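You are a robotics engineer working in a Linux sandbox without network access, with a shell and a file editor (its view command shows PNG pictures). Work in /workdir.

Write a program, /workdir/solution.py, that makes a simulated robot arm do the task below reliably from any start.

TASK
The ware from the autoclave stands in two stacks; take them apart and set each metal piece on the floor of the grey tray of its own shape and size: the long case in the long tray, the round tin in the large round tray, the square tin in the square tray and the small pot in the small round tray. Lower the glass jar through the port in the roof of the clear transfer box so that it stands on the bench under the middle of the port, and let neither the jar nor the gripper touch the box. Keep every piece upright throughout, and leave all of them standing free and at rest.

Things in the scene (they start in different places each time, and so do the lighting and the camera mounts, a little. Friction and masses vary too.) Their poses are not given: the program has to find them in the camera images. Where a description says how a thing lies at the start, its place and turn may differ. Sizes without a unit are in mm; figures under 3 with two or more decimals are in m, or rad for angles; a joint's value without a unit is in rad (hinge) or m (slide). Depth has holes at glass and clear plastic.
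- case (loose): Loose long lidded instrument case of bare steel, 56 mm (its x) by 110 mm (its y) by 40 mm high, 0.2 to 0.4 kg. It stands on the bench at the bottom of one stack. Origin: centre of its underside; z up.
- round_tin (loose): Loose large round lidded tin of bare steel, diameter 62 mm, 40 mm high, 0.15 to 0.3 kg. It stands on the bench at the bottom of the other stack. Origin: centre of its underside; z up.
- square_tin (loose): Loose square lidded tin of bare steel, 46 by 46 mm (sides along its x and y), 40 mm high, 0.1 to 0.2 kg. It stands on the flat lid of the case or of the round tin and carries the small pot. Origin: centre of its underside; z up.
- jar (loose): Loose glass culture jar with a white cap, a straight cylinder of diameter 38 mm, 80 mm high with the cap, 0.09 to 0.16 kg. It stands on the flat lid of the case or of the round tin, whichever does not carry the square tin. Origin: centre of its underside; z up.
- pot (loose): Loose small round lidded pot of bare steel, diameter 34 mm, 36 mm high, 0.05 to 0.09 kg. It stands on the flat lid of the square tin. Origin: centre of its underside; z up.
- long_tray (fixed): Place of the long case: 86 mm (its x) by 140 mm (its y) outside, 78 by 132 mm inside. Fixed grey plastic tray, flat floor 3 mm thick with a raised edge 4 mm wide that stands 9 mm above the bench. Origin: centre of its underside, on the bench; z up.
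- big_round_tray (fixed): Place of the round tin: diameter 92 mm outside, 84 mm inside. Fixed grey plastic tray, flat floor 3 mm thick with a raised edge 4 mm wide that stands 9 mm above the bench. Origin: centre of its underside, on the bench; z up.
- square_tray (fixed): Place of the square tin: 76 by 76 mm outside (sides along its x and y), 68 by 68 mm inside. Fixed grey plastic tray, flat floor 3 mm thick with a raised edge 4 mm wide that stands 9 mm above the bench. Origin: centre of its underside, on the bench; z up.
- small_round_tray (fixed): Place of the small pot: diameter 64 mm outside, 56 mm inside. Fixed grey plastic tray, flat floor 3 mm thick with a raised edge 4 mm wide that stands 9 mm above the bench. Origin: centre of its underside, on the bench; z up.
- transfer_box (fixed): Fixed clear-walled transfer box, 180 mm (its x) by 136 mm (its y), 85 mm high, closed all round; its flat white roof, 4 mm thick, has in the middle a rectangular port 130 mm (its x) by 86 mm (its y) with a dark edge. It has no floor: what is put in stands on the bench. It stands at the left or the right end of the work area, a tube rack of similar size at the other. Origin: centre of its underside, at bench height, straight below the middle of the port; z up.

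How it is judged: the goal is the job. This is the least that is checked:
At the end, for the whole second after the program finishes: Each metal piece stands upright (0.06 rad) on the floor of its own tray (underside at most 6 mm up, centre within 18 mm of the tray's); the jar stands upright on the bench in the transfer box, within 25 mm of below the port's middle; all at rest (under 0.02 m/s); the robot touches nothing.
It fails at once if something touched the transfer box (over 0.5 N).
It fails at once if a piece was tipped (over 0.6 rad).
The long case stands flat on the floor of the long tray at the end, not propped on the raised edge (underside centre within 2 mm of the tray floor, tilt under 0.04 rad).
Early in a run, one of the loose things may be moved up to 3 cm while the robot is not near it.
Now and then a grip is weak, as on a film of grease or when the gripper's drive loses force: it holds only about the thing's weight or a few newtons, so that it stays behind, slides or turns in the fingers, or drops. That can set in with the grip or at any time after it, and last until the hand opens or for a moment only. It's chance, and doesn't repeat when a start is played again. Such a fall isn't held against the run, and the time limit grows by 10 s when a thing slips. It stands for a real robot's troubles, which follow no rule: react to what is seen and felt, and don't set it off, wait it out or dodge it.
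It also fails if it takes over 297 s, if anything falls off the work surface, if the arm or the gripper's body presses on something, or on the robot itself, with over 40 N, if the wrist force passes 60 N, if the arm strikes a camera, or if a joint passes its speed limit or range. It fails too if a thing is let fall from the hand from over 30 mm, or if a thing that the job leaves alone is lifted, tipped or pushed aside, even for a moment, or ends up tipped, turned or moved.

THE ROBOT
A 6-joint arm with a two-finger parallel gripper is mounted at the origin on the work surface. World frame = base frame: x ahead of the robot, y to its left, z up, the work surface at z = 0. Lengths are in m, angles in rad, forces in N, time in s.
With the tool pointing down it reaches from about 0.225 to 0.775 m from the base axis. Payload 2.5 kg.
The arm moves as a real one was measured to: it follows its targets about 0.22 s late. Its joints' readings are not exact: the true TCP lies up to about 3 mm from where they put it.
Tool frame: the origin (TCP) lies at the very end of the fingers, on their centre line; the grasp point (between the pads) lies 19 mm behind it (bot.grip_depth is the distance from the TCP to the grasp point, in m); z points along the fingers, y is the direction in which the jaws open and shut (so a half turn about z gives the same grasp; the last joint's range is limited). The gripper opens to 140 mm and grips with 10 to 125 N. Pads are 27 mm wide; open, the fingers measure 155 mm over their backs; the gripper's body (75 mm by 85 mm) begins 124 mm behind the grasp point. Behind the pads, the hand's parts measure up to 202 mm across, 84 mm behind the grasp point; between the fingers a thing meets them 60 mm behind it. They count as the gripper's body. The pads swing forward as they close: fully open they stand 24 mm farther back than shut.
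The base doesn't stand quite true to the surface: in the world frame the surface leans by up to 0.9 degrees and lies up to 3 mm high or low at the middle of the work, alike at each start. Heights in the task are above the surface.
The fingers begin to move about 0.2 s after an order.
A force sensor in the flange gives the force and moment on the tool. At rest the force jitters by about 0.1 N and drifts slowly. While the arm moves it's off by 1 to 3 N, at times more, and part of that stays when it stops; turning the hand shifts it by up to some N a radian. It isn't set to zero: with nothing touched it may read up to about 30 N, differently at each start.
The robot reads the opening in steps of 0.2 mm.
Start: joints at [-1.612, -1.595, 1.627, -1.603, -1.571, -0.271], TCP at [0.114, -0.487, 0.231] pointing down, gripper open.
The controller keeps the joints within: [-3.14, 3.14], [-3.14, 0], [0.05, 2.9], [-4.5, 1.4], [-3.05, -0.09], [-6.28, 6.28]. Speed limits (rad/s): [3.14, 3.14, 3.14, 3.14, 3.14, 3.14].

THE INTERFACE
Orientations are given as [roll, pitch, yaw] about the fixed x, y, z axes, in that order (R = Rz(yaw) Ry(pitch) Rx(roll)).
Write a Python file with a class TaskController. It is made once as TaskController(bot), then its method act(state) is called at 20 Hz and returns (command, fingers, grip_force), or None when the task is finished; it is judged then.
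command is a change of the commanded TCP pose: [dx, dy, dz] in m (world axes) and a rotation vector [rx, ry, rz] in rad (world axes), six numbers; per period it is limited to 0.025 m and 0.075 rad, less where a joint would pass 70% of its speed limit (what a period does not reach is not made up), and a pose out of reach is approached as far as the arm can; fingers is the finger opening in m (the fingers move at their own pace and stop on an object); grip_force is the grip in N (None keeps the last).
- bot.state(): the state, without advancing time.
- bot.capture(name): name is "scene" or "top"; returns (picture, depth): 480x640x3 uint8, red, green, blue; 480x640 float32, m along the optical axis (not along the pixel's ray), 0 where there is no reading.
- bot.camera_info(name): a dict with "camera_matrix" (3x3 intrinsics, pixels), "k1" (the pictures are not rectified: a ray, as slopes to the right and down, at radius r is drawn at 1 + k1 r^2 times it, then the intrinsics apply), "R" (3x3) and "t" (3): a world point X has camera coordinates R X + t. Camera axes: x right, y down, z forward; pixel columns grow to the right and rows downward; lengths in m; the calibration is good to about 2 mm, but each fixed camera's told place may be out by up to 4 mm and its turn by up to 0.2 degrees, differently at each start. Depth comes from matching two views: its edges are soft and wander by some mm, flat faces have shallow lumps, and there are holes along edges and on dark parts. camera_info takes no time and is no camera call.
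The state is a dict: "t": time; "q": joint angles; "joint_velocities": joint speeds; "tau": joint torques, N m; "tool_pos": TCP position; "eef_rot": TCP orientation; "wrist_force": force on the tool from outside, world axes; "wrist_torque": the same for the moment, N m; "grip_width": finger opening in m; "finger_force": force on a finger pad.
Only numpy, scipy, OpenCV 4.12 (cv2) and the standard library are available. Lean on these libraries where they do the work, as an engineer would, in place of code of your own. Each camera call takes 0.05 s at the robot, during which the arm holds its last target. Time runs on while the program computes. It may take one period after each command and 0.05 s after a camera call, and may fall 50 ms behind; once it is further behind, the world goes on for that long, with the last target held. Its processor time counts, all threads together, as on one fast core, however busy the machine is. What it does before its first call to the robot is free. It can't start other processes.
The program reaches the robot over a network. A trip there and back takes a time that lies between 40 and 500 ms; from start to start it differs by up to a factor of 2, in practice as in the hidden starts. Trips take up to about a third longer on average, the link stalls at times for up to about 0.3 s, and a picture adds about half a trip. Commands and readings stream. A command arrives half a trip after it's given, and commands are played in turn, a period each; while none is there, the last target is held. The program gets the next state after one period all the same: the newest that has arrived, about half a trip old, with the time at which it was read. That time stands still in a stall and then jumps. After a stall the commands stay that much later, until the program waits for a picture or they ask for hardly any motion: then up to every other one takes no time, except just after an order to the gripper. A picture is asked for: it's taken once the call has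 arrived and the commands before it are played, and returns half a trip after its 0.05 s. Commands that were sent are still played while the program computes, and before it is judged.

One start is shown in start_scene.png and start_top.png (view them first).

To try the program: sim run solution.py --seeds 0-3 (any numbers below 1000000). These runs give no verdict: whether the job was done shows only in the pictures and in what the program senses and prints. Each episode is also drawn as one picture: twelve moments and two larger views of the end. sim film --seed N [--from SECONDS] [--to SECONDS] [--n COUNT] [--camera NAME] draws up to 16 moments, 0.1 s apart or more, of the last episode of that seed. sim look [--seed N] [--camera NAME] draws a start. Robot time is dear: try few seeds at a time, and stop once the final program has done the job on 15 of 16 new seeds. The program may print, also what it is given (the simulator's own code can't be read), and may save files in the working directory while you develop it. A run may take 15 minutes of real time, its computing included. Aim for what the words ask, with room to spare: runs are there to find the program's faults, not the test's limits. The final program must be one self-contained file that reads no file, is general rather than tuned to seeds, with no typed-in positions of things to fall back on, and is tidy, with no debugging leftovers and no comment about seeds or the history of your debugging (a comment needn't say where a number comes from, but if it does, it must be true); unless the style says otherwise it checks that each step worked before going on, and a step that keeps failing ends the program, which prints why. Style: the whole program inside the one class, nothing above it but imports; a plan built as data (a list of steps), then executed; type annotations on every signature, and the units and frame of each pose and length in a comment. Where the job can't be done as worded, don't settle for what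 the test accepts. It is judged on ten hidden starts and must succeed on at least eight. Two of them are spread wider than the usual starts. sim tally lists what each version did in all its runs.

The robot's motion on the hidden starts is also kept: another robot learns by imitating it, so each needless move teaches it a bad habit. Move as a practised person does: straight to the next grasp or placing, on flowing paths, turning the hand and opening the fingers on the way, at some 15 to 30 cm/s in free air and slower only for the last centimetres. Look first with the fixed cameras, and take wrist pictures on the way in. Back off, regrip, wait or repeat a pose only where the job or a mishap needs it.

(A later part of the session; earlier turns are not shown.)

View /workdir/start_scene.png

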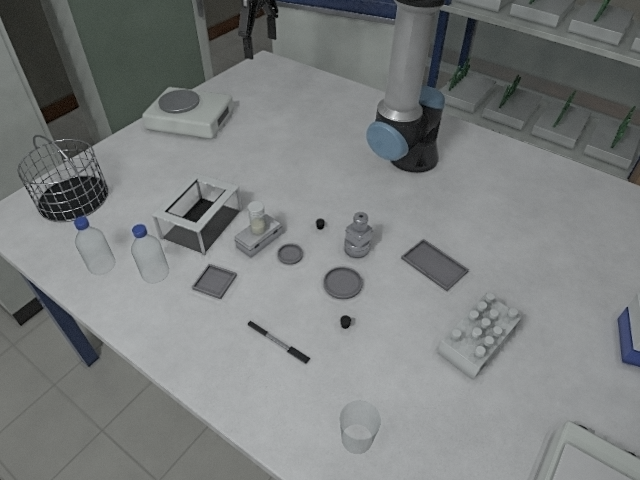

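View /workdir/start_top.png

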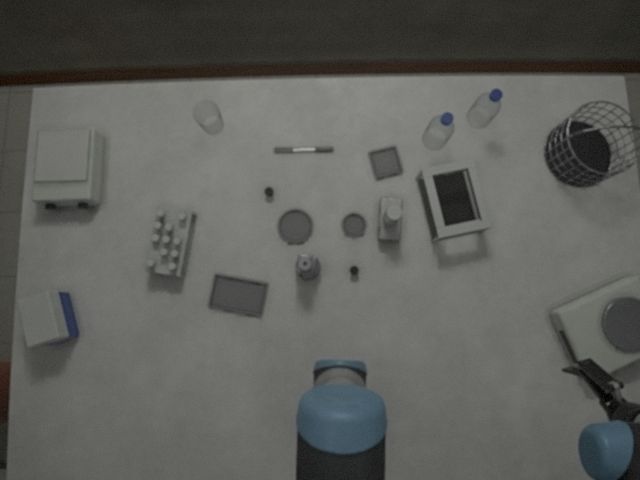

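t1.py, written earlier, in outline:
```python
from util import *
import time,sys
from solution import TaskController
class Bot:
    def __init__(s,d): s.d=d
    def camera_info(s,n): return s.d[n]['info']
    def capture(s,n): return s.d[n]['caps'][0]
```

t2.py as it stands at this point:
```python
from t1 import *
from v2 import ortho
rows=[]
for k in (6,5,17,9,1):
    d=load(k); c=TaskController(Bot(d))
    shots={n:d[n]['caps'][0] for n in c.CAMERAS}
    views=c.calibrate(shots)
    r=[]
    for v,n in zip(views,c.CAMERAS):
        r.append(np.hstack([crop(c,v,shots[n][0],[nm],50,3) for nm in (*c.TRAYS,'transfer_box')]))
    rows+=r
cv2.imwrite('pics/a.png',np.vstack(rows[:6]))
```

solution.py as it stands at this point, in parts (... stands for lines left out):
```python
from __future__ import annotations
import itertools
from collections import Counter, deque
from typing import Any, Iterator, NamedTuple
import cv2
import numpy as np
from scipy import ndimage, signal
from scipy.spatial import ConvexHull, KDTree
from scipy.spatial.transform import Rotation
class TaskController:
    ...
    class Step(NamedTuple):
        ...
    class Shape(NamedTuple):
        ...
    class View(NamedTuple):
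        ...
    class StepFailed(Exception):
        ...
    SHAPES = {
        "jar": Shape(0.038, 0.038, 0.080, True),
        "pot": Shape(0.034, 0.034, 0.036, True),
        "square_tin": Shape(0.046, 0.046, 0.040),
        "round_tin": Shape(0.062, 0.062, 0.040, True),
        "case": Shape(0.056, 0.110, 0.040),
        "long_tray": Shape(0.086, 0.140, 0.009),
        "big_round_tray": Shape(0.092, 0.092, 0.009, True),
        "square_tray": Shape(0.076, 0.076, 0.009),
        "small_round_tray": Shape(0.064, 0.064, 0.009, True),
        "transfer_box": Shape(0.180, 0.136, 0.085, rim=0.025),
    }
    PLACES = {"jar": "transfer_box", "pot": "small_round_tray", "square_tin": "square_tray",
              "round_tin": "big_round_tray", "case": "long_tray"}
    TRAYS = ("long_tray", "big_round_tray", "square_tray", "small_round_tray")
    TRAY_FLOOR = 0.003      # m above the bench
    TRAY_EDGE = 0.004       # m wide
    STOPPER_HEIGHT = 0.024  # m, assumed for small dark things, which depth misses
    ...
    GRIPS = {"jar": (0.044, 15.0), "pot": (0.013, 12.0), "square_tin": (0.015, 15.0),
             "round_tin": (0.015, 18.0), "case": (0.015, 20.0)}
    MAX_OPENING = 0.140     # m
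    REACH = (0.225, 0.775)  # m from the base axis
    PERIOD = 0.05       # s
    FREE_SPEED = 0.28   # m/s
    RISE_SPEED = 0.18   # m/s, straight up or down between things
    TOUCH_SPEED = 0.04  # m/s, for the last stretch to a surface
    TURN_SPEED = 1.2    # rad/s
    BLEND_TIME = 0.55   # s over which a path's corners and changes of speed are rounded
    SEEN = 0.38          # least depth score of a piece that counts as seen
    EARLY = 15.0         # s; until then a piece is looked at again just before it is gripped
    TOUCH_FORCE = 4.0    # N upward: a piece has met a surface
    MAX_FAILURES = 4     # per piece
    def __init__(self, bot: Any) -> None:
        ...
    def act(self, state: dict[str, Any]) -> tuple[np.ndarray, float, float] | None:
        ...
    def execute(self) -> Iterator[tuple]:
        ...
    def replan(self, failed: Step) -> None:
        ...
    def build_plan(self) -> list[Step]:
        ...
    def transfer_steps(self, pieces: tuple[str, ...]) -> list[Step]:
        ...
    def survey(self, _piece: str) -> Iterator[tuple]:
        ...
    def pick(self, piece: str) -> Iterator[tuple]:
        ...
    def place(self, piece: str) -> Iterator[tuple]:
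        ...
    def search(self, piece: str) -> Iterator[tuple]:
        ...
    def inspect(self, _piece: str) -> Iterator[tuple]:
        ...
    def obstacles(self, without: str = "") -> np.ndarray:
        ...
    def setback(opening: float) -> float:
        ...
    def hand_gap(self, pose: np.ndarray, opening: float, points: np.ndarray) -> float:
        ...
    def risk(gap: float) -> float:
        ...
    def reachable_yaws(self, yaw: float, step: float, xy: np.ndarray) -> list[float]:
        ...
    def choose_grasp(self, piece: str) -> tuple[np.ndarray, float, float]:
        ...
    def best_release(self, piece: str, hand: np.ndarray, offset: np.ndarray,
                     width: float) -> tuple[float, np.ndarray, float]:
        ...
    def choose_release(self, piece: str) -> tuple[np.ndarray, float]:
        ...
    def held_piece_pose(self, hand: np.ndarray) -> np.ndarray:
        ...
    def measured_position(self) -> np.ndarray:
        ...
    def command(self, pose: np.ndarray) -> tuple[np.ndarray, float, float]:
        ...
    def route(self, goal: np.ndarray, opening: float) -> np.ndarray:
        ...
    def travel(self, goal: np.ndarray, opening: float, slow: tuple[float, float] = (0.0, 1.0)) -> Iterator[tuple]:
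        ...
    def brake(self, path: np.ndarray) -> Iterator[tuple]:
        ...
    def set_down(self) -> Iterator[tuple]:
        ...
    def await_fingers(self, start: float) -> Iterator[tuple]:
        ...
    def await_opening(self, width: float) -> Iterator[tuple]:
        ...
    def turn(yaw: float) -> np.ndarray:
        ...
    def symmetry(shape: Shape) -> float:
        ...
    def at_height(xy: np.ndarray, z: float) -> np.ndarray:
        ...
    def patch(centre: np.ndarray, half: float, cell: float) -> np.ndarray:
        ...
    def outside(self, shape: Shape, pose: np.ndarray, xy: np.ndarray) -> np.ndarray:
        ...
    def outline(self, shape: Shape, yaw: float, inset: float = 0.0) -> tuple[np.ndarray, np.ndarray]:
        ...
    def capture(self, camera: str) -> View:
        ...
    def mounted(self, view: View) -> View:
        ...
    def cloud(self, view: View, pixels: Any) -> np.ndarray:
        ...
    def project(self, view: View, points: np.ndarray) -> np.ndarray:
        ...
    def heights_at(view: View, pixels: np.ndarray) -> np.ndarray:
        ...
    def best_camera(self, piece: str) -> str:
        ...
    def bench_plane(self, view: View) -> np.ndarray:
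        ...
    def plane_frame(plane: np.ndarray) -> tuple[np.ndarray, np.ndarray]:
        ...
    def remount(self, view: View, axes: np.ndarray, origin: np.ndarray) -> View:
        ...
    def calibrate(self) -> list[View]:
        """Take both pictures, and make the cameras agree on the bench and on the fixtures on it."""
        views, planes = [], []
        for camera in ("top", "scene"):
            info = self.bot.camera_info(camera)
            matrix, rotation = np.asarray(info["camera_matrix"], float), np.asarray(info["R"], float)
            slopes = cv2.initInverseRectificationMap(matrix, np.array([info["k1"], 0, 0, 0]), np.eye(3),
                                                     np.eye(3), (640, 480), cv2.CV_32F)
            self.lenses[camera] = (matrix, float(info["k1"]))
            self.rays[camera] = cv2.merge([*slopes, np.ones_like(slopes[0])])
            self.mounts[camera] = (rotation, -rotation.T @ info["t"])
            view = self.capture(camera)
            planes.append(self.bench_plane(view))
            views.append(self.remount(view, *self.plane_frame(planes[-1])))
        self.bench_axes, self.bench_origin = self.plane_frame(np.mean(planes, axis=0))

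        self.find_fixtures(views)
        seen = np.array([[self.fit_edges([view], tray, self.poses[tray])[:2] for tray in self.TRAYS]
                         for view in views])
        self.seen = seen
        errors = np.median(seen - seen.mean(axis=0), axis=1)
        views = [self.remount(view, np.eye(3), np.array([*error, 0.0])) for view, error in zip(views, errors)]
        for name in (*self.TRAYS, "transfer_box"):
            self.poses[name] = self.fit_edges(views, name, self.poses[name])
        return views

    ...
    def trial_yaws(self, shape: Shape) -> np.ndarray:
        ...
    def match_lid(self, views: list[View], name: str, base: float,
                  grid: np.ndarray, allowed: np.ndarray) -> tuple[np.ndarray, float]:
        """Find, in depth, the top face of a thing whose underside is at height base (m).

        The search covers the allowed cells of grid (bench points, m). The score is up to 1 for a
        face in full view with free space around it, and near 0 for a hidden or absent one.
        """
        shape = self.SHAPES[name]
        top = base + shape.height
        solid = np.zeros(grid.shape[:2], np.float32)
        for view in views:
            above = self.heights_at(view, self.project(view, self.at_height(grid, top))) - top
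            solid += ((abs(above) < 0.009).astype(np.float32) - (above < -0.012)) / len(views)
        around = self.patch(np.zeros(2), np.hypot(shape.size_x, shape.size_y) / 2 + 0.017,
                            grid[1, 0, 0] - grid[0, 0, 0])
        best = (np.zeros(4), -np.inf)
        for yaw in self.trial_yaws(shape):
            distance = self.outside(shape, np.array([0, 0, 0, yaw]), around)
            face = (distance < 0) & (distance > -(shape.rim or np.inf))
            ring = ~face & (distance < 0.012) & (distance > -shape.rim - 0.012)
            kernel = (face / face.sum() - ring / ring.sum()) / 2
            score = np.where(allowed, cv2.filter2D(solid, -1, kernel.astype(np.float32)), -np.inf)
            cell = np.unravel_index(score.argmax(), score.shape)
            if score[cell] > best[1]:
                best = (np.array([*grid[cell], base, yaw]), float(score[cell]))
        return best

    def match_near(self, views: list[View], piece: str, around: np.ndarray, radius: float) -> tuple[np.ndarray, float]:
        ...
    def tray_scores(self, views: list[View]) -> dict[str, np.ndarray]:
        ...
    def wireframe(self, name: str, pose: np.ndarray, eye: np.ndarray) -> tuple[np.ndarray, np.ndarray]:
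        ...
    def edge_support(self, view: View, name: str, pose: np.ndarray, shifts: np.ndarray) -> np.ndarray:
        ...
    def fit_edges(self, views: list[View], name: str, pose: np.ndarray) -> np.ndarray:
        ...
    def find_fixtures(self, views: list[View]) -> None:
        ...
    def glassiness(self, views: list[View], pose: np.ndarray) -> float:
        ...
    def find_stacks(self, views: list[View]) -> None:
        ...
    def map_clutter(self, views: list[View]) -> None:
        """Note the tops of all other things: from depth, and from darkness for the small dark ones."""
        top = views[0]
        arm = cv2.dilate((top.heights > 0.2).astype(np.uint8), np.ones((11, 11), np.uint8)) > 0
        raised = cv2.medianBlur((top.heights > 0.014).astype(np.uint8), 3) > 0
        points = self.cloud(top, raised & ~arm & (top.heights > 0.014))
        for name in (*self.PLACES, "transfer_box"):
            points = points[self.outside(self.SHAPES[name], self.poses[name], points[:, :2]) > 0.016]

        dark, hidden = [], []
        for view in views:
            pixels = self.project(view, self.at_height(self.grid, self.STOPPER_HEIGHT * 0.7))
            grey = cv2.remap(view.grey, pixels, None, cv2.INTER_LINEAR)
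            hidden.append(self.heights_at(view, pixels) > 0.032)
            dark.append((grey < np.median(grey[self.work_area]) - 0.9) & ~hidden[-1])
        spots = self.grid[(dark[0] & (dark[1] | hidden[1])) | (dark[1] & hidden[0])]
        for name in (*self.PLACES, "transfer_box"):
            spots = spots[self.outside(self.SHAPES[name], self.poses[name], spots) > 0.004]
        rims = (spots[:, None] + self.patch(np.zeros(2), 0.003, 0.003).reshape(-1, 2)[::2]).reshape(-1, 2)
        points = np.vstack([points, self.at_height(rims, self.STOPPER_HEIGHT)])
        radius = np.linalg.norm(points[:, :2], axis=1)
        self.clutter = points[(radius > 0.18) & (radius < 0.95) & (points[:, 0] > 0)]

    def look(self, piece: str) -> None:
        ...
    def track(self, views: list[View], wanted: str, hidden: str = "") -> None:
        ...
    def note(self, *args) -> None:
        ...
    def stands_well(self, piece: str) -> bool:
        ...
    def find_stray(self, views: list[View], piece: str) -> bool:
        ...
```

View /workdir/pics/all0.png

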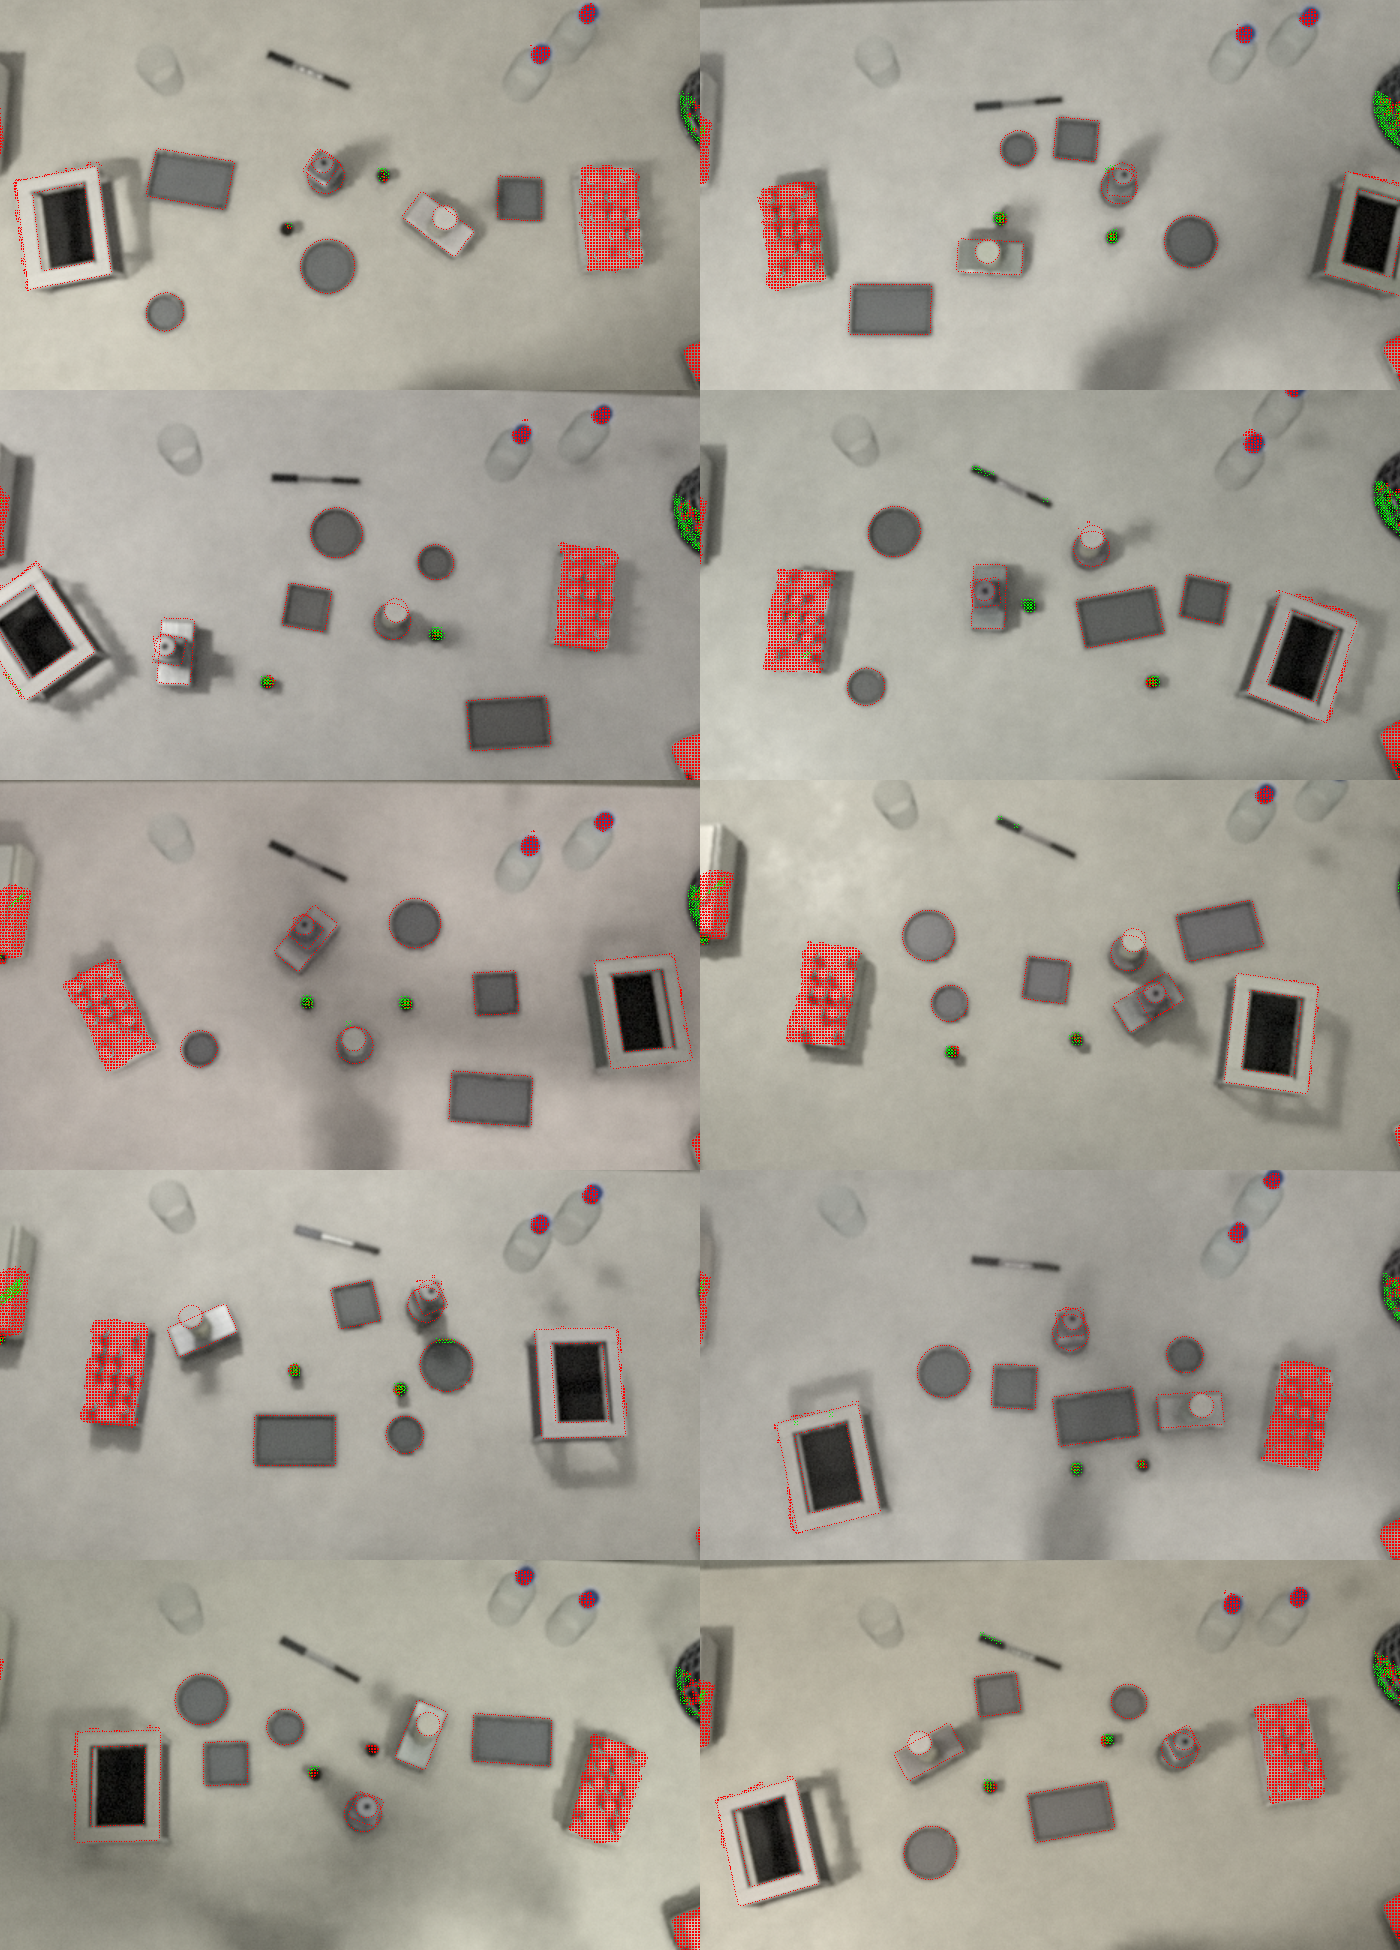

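```bash
cd /workdir; export OMP_NUM_THREADS=1 OPENBLAS_NUM_THREADS=1; cat > t3.py <<'E'
from t1 import *
import cProfile,pstats
from collections import defaultdict
E=defaultdict(list)
for k in range(20):
    d=load(k); c=TaskController(Bot(d))
    if k==1:
        pr=cProfile.Profile(); pr.runcall(c.act,d['state']); pstats.Stats(pr).sort_stats('cumtime').print_stats(22)
    else: c.act(d['state'])
    views=c.evidence['jar']
    for n in c.PLACES:
        for v in views:
            p,sc=c.match_near([v],n,c.poses[n][:3],0.04); e=(p-c.poses[n])[:2]*1000
            u=v.eye[:2]-p[:2]; tan=np.linalg.norm(u)/(v.eye[2]-p[2]); u/=np.linalg.norm(u)
            E[n,v.camera].append([e@u,e@[-u[1],u[0]],tan])
for k,v in E.items(): print(k,np.mean(v,0),np.std(v,0))
# stoppers
t=[]
for k in (0,7,8,3):
    d=load(k); c=TaskController(Bot(d)); c.act(d['state']); views=c.evidence['jar']
    g=c.patch(np.array([0.5,0]),0.2,0.001)[::-1,::-1]
    t.append(np.vstack([cv2.remap(d[v.camera]['caps'][0][0],c.project(v,c.at_height(g,0.017)),None,cv2.INTER_CUBIC)[...,::-1] for v in views]))
cv2.imwrite('pics/a.png',np.hstack(t))
E
python3 t3.py | cut -c1-150
```

View /workdir/pics/a.png

```text
         114024 function calls in 1.494 seconds

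   Ordered by: cumulative time
   List reduced from 226 to 22 due to restriction <22>

   ncalls  tottime  percall  cumtime  percall filename:lineno(function)
        1    0.000    0.000    1.494    1.494 /workdir/solution.py:119(act)
        1    0.000    0.000    1.494    1.494 {built-in method builtins.next}
        1    0.000    0.000    1.494    1.494 /workdir/solution.py:126(execute)
        1    0.000    0.000    1.494    1.494 /workdir/solution.py:165(survey)
        1    0.001    0.001    1.029    1.029 /workdir/solution.py:554(calibrate)
      196    0.004    0.000    0.765    0.004 {built-in method builtins.sum}
       18    0.003    0.000    0.537    0.030 /workdir/solution.py:685(fit_edges)
      428    0.003    0.000    0.523    0.001 /workdir/solution.py:692(<genexpr>)
      264    0.143    0.001    0.521    0.002 /workdir/solution.py:668(edge_support)
      159    0.481    0.003    0.481    0.003 {filter2D}
        1    0.004    0.004    0.451    0.451 /workdir/solution.py:700(find_fixtures)
        1    0.000    0.000    0.438    0.438 /workdir/solution.py:725(find_stacks)
       10    0.019    0.002    0.325    0.033 /workdir/solution.py:586(match_lid)
        1    0.003    0.003    0.282    0.282 /workdir/solution.py:618(tray_scores)
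        2    0.242    0.121    0.242    0.121 {initInverseRectificationMap}
       96    0.000    0.000    0.238    0.002 /workdir/solution.py:635(<genexpr>)
      264    0.039    0.000    0.238    0.001 /workdir/solution.py:639(wireframe)
      324    0.046    0.000    0.153    0.000 /workdir/solution.py:476(outline)
        7    0.001    0.000    0.148    0.021 /workdir/solution.py:613(match_near)
     1083    0.095    0.000    0.112    0.000 /workdir/solution.py:514(project)
      559    0.052    0.000    0.052    0.000 {remap}


('jar', 'top') [ 4.6 -1.1  0.2] [4.2 2.2 0.1]
('jar', 'scene') [ 5.5 -0.1  0.9] [3.1 3.2 0.1]
('pot', 'top') [1.3 0.1 0.2] [2.1 2.9 0.1]
('pot', 'scene') [ 5.  -0.9  0.9] [3.7 2.9 0.1]
('square_tin', 'top') [-0.1 -1.3  0.2] [2.7 4.5 0.1]
('square_tin', 'scene') [8.9 0.4 0.9] [4.  2.6 0.1]
('round_tin', 'top') [-0.9 -2.2  0.2] [3.  2.3 0.1]
('round_tin', 'scene') [ 8.2 -0.5  0.9] [2.5 2.1 0.1]
('case', 'top') [ 1.7 -0.2  0.2] [1.8 2.6 0.1]
('case', 'scene') [ 5.2 -0.5  0.8] [1.9 1.6 0.1]
```

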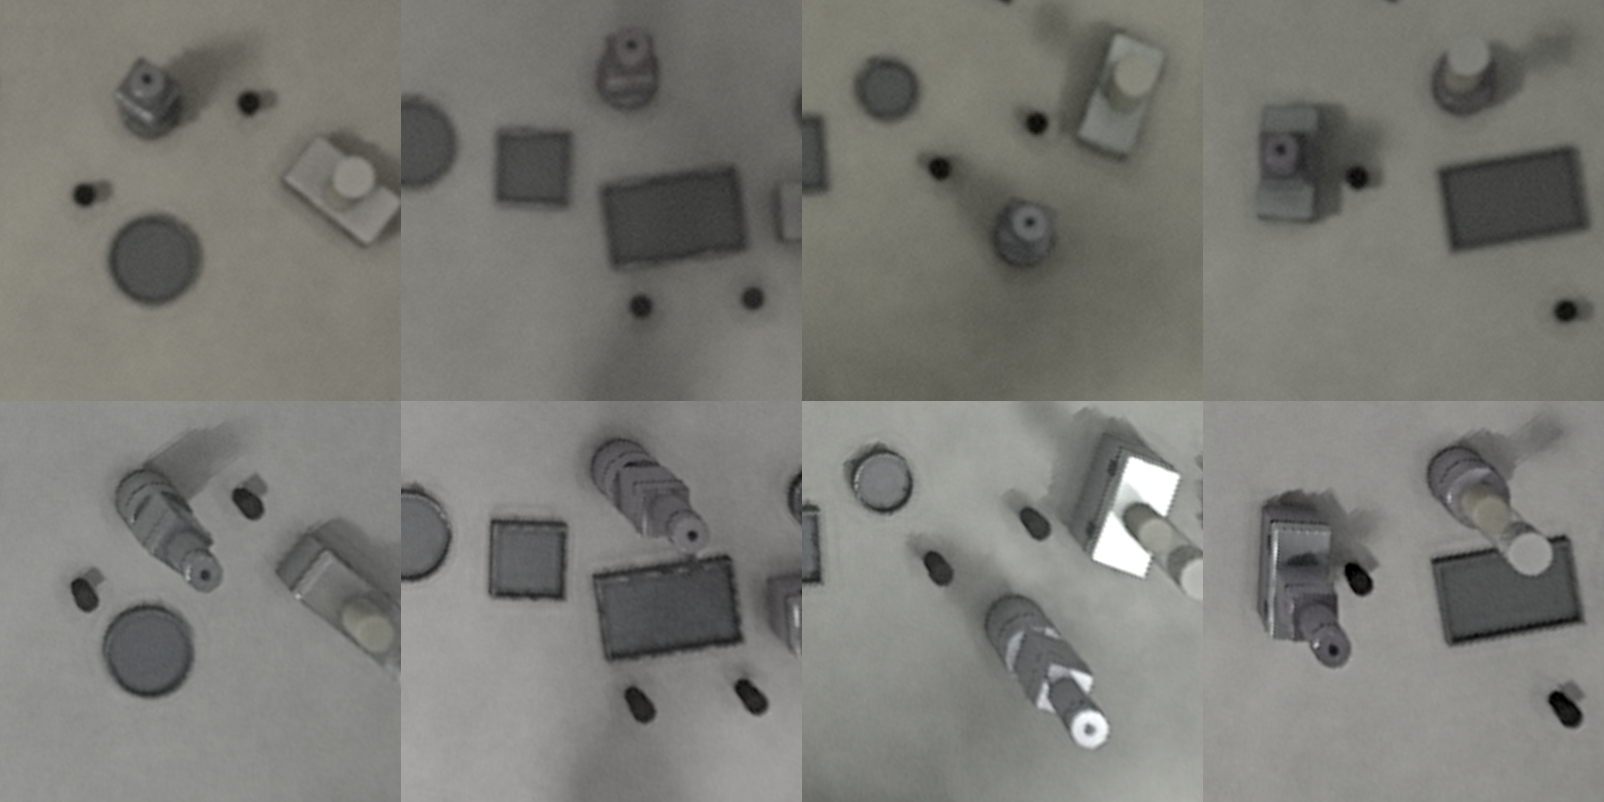

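```bash
cd /workdir; export OMP_NUM_THREADS=1 OPENBLAS_NUM_THREADS=1; python3 - <<'E'
s=open('solution.py').read()
def rep(a,b):
    global s
    assert s.count(a)==1,a
    s=s.replace(a,b)
rep('''            above = self.heights_at(view, self.project(view, self.at_height(grid, top))) - top
''','''            # The upper sides count as top too, so the lid's patch is centred a little below it.
            above = self.heights_at(view, self.project(view, self.at_height(grid, top - 0.006))) - top
''')
rep('''            slopes = cv2.initInverseRectificationMap(matrix, np.array([info["k1"], 0, 0, 0]), np.eye(3),
                                                     np.eye(3), (640, 480), cv2.CV_32F)
''','''            quarter = np.array([[0.25, 0, -0.375], [0, 0.25, -0.375], [0, 0, 1]]) @ matrix  # for speed
            slopes = cv2.initInverseRectificationMap(quarter, np.array([info["k1"], 0, 0, 0]), np.eye(3),
                                                     np.eye(3), (160, 120), cv2.CV_32F)
''')
rep('cv2.merge([*slopes, np.ones_like(slopes[0])])','cv2.resize(cv2.merge([*slopes, np.ones_like(slopes[0])]), (640, 480))')
rep('''points[:, :2]) > 0.016]''','''points[:, :2]) > 0.014 + 0.12 * points[:, 2]]''')
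rep('''            dark.append((grey < np.median(grey[self.work_area]) - 0.9) & ~hidden[-1])
''','''            darker = cv2.morphologyEx(grey, cv2.MORPH_BLACKHAT, np.ones((7, 7), np.uint8)) > 0.55
            dark.append(cv2.morphologyEx((darker & ~hidden[-1]).astype(np.uint8), cv2.MORPH_OPEN, np.ones((2, 2), np.uint8), anchor=(-1,-1)) > 0)
''')
s=s.replace('''cv2.morphologyEx((darker & ~hidden[-1]).astype(np.uint8), cv2.MORPH_OPEN, np.ones((2, 2), np.uint8), anchor=(-1,-1)) > 0)''','''ndimage.binary_opening(darker & ~hidden[-1], np.ones((2, 2))))''')
open('solution.py','w').write(s)
E
cat > hook.py <<'E'

import pickle as _pk, time as _tm, os as _os
_Base = TaskController
class _Bot:
    def __init__(s, bot, log): s.b, s.log = bot, log
    def camera_info(s, n):
        i = s.b.camera_info(n); s.log['info'][n] = i; return i
    def state(s): return s.b.state()
    def capture(s, n):
        r = s.b.capture(n); o = s.o
        s.log['caps'].append(dict(n=n, im=r[0], d=r[1], t=o.state['t'], hand=o.hand.copy(), held=o.held, poses={k: v.copy() for k, v in o.poses.items()}))
        return r
class TaskController(_Base):
    def __init__(self, bot):
        self.log = dict(info={}, caps=[], steps=[], notes=[])
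        b = _Bot(bot, self.log); b.o = self
        super().__init__(b)
    def note(self, piece, kind, views, old, pose, score):
        self.log['notes'].append((self.state['t'], piece, kind, [v.camera for v in views], old.copy(), pose.copy(), score))
    def act(self, state):
        t = _tm.process_time()
        try: r = super().act(state)
        except Exception:
            import traceback; print(traceback.format_exc()); r = None
        self.log['steps'].append(dict(state=state, cmd=r, hand=self.hand.copy(), meas=self.measured_position(), held=self.held, cpu=_tm.process_time() - t))
        if r is None or len(self.log['steps']) % 100 == 0:
            self.log.update(poses=self.poses, mounts=self.mounts, axes=self.bench_axes, origin=self.bench_origin)
            if not hasattr(self, 'fn'): self.fn = '/workdir/logs/%03d.pkl' % len(_os.listdir('/workdir/logs')); print(self.fn)
            if r is None or SAVE_OFTEN: _pk.dump(self.log, open(self.fn, 'wb'))
        return r
SAVE_OFTEN = True
E
mkdir -p logs; python3 t1.py | grep -v cpu | head -20; cat solution.py hook.py > dev.py; sim run dev.py --seeds 0; ls pics
```

```text
    jar 0.68/0 0.63/1 pot 0.67/1 0.65/1 squ 0.53/5 0.60/1 rou 0.42/3 0.44/1 cas 0.67/1 0.59/0
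    jar 0.66/1 0.66/1 pot 0.62/10 0.60/2 squ 0.56/10 0.58/1 rou 0.44/2 0.52/2 cas 0.68/1 0.68/1
    jar 0.61/2 0.59/1 pot 0.67/8 0.69/6 squ 0.57/6 0.64/2 rou 0.49/2 0.55/2 cas 0.63/1 0.52/7
    jar 0.58/1 0.64/1 pot 0.65/3 0.68/1 squ 0.54/2 0.57/6 rou 0.49/7 0.59/0 cas 0.66/3 0.51/1
    jar 0.64/0 0.66/1 pot 0.49/1 0.58/0 squ 0.51/2 0.63/6 rou 0.51/2 0.53/1 cas 0.61/6 0.58/3
    jar 0.54/1 0.62/3 pot 0.61/1 0.55/1 squ 0.56/16 0.57/2 rou 0.53/6 0.54/1 cas 0.58/1 0.42/6
    jar 0.63/11 0.68/1 pot 0.61/4 0.66/2 squ 0.52/8 0.65/1 rou 0.39/5 0.51/1 cas 0.69/3 0.74/1
    jar 0.63/1 0.55/1 pot 0.67/2 0.63/4 squ 0.56/1 0.57/5 rou 0.43/6 0.45/1 cas 0.68/3 0.61/1
    jar 0.62/2 0.61/1 pot 0.63/4 0.63/1 squ 0.47/13 0.61/3 rou 0.45/5 0.49/1 cas 0.64/1 0.70/0
    jar 0.51/2 0.65/1 pot 0.64/13 0.60/2 squ 0.53/1 0.67/8 rou 0.44/7 0.49/1 cas 0.67/2 0.69/1
    jar 0.61/0 0.52/1 pot 0.57/1 0.63/1 squ 0.55/3 0.58/0 rou 0.38/7 0.47/1 cas 0.71/2 0.64/5
    jar 0.55/2 0.53/1 pot 0.80/1 0.59/3 squ 0.55/5 0.61/6 rou 0.48/3 0.48/1 cas 0.68/2 0.60/2
    jar 0.62/1 0.55/1 pot 0.67/5 0.53/0 squ 0.51/9 0.59/10 rou 0.44/3 0.46/1 cas 0.67/1 0.59/3
    jar 0.65/1 0.66/1 pot 0.64/2 0.49/2 squ 0.50/10 0.55/2 rou 0.43/1 0.48/0 cas 0.67/4 0.70/4
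    jar 0.54/1 0.58/1 pot 0.68/1 0.62/2 squ 0.56/7 0.60/1 rou 0.60/12 0.57/1 cas 0.63/4 0.67/1
    jar 0.63/2 0.64/2 pot 0.75/1 0.64/1 squ 0.50/3 0.60/4 rou 0.50/2 0.55/2 cas 0.62/2 0.50/2
    jar 0.65/0 0.54/1 pot 0.69/9 0.43/3 squ 0.53/6 0.55/2 rou 0.39/6 0.52/3 cas 0.69/1 0.63/1
    jar 0.62/1 0.60/2 pot 0.69/1 0.66/1 squ 0.55/2 0.60/1 rou 0.51/8 0.44/1 cas 0.58/1 0.58/1
    jar 0.59/1 0.54/1 pot 0.62/4 0.68/1 squ 0.55/8 0.56/1 rou 0.54/5 0.62/0 cas 0.61/5 0.64/1
    jar 0.55/0 0.68/0 pot 0.84/2 0.62/1 squ 0.59/13 0.60/1 rou 0.45/3 0.48/1 cas 0.67/3 0.69/3
seed 0: ran (48.3 s, 0.3 s of it while the program computed)
  peaks (forces smoothed over 0.04 s; joint_speed as a share of its limit): {'wrist_N': 24.67, 'joint_speed': 0.33}
  printed:
    /workdir/logs/000.pkl
    46.1 s: every piece stands at its place.
seed 0 drawn, picture: /workdir/pics/film_21_0.png
1 run
a.png
all0.png
all1.png
b.png
film_21_0.png
fit0.png
fit1.png
fit2.png
fit3.png
v0scene.png
v0top.png
v1scene.png
v1top.png
```

View /workdir/pics/film_21_0.png

```bash
cd /workdir; cat > show.py <<'E'
import pickle,sys,numpy as np,cv2
np.set_printoptions(suppress=True,linewidth=200,precision=1)
def plot(L,fn,t0=0,t1=1e9):
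    S=[s for s in L['steps'] if t0<=s['state']['t']<=t1]; t=np.array([s['state']['t'] for s in S])
    meas=np.array([s['meas'] for s in S]); hand=np.array([s['hand'] for s in S])
    F=np.array([s['state']['wrist_force'] for s in S]); F-=L['steps'][0]['state']['wrist_force']
    v=np.r_[0,np.linalg.norm(np.diff(meas,axis=0),axis=1)/np.maximum(np.diff(t),0.04)]
    P=[('z mm',[meas[:,2]*1e3,hand[:,2]*1e3],0,250),('speed',[v],0,0.4),('F',[F[:,2],F[:,0],F[:,1]],-10,30),
       ('width,ff',[np.array([s['state']['grip_width'] for s in S])*1e3,np.array([s['cmd'][1] if s['cmd'] else 0 for s in S])*1e3,np.array([s['state']['finger_force'] for s in S])],0,140)]
    W,H=1800,250; im=np.full((H*len(P),W,3),255,np.uint8); X=(t-t[0])/(t[-1]-t[0])*(W-1)
    for s in range(int(t[0])+1,int(t[-1])+1):
        x=int((s-t[0])/(t[-1]-t[0])*W); cv2.line(im,(x,0),(x,H*4),(225,)*3); cv2.putText(im,str(s),(x,H*4-4),0,0.4,(0,0,0))
    for i,(n,ys,lo,hi) in enumerate(P):
        cv2.line(im,(0,H*i),(W,H*i),(0,0,0)); cv2.putText(im,f'{n} {lo}..{hi}',(5,H*i+15),0,0.5,(0,0,0))
        for y,c in zip(ys,((200,0,0),(0,0,220),(0,160,0))):
            cv2.polylines(im,[np.c_[X,H*i+H-np.clip((y-lo)/(hi-lo),0,1)*H].astype(np.int32)],False,c)
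    cv2.imwrite(fn,im)
if __name__=='__main__':
    L=pickle.load(open(f'logs/{int(sys.argv[1]):03d}.pkl','rb'))
    plot(L,'pics/p.png',*map(float,sys.argv[2:]))
    for t,p,k,c,o,n,s in L['notes']: print('%.1f'%t,p,k,c,(n-o)*[1e3,1e3,1e3,57.3],'%.2f'%s)
    print([(round(s['state']['t'],1),round(s['cpu'],2)) for s in L['steps'] if s['cpu']>0.04])
E
python3 show.py 0
```

View /workdir/pics/p.png

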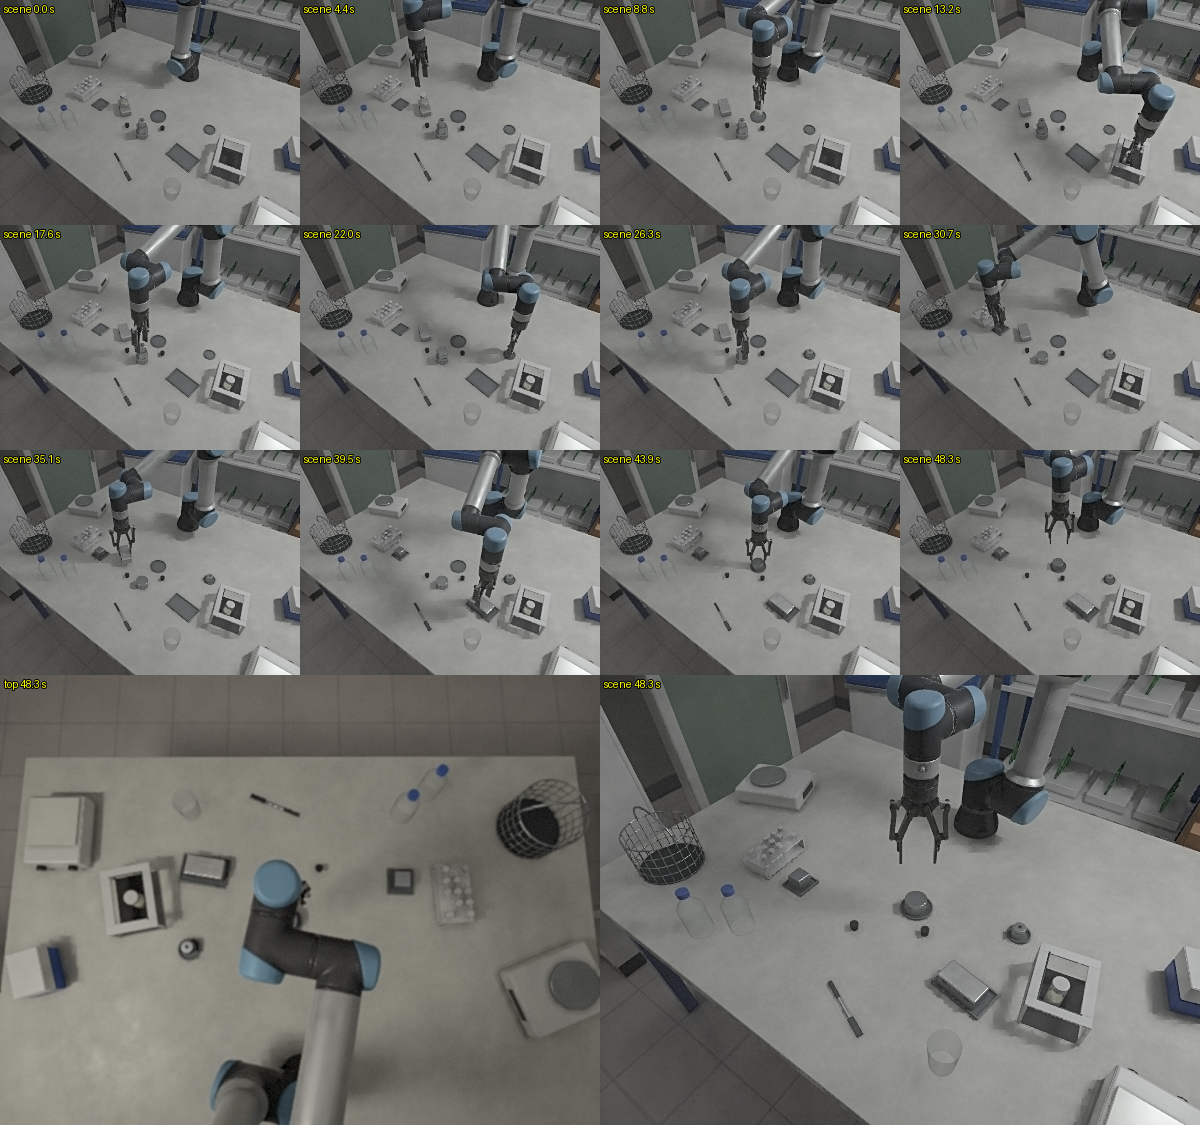

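```text
3.9 jar coarse ['scene'] [ 5. -5.  0.  0.] 0.53
3.9 jar fine ['scene'] [0. 0. 0. 0.] 0.53
3.9 pot coarse ['scene'] [ 0.  -2.5  0.   0. ] 0.61
3.9 square_tin coarse ['scene'] [0. 0. 0. 0.] 0.58
3.9 round_tin coarse ['scene'] [0. 0. 0. 0.] 0.45
3.9 case coarse ['scene'] [ 0.  -2.5  0.   1.4] 0.60
12.2 pot coarse ['scene'] [0. 0. 0. 0.] 0.66
12.2 pot fine ['scene'] [ 0.5 -1.   0.   0. ] 0.66
12.2 square_tin coarse ['scene'] [ 0.  -2.5  0.   9. ] 0.53
12.2 round_tin coarse ['scene'] [0. 0. 0. 0.] 0.46
12.2 case coarse ['scene'] [-2.5 -2.5  0.   1.4] 0.79
15.4 jar coarse ['scene'] [ 5.  -5.   0.   2.8] 0.72
15.4 jar fine ['scene'] [ 3.5 -4.5  0.   2.8] 0.72
15.4 pot coarse ['scene'] [ 0.  -2.5  0.   0. ] 0.61
15.4 pot fine ['scene'] [ 0.  -0.5  0.   0. ] 0.61
15.4 square_tin coarse ['scene'] [2.5 0.  0.  0. ] 0.62
15.4 round_tin coarse ['scene'] [ 2.5 -2.5  0.   0. ] 0.46
15.4 case coarse ['scene'] [-2.5 -7.5  0.  -7.6] 0.77
22.4 square_tin coarse ['scene'] [0.  2.5 0.  0. ] 0.67
22.4 square_tin fine ['scene'] [-0.5 -0.5  0.   1.4] 0.67
22.4 round_tin coarse ['scene'] [0. 0. 0. 0.] 0.47
22.4 case coarse ['scene'] [ 0.  -5.   0.   1.4] 0.82
30.1 pot coarse ['scene'] [ 2.5 -2.5  0.  -0. ] 0.80
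30.1 pot fine ['scene'] [ 4.5 -0.5  0.  -0. ] 0.80
30.1 round_tin coarse ['scene'] [2.5 0.  0.  0. ] 0.84
30.1 case coarse ['scene'] [ 0.  -5.   0.   1.4] 0.80
30.1 case fine ['scene'] [-3.  -1.5  0.  -2.1] 0.80
37.8 square_tin coarse ['scene'] [-2.5 -2.5  0.  -6.9] 0.75
37.8 square_tin fine ['scene'] [ 2.5  4.5  0.  -1.4] 0.75
37.8 round_tin coarse ['scene'] [ 0.  -2.5  0.   0. ] 0.82
37.8 round_tin fine ['scene'] [1.  0.5 0.  0. ] 0.82
44.3 case coarse ['top'] [ 2.5 -2.5  0.   0.7] 0.87
44.3 case fine ['top'] [-0.  -3.5  0.   0.7] 0.87
46.1 round_tin coarse ['scene'] [ 2.5 -2.5  0.   0. ] 0.80
46.1 round_tin fine ['scene'] [2. 1. 0. 0.] 0.80
[(0.0, 1.64), (1.4, 0.11), (3.9, 0.2), (10.8, 0.05), (12.2, 0.09), (12.8, 0.25), (15.4, 0.3), (22.4, 0.35), (29.4, 0.06), (30.1, 0.19), (36.9, 0.04), (37.8, 0.12), (38.4, 0.24), (44.3, 0.08), (46.1, 0.05)]
```

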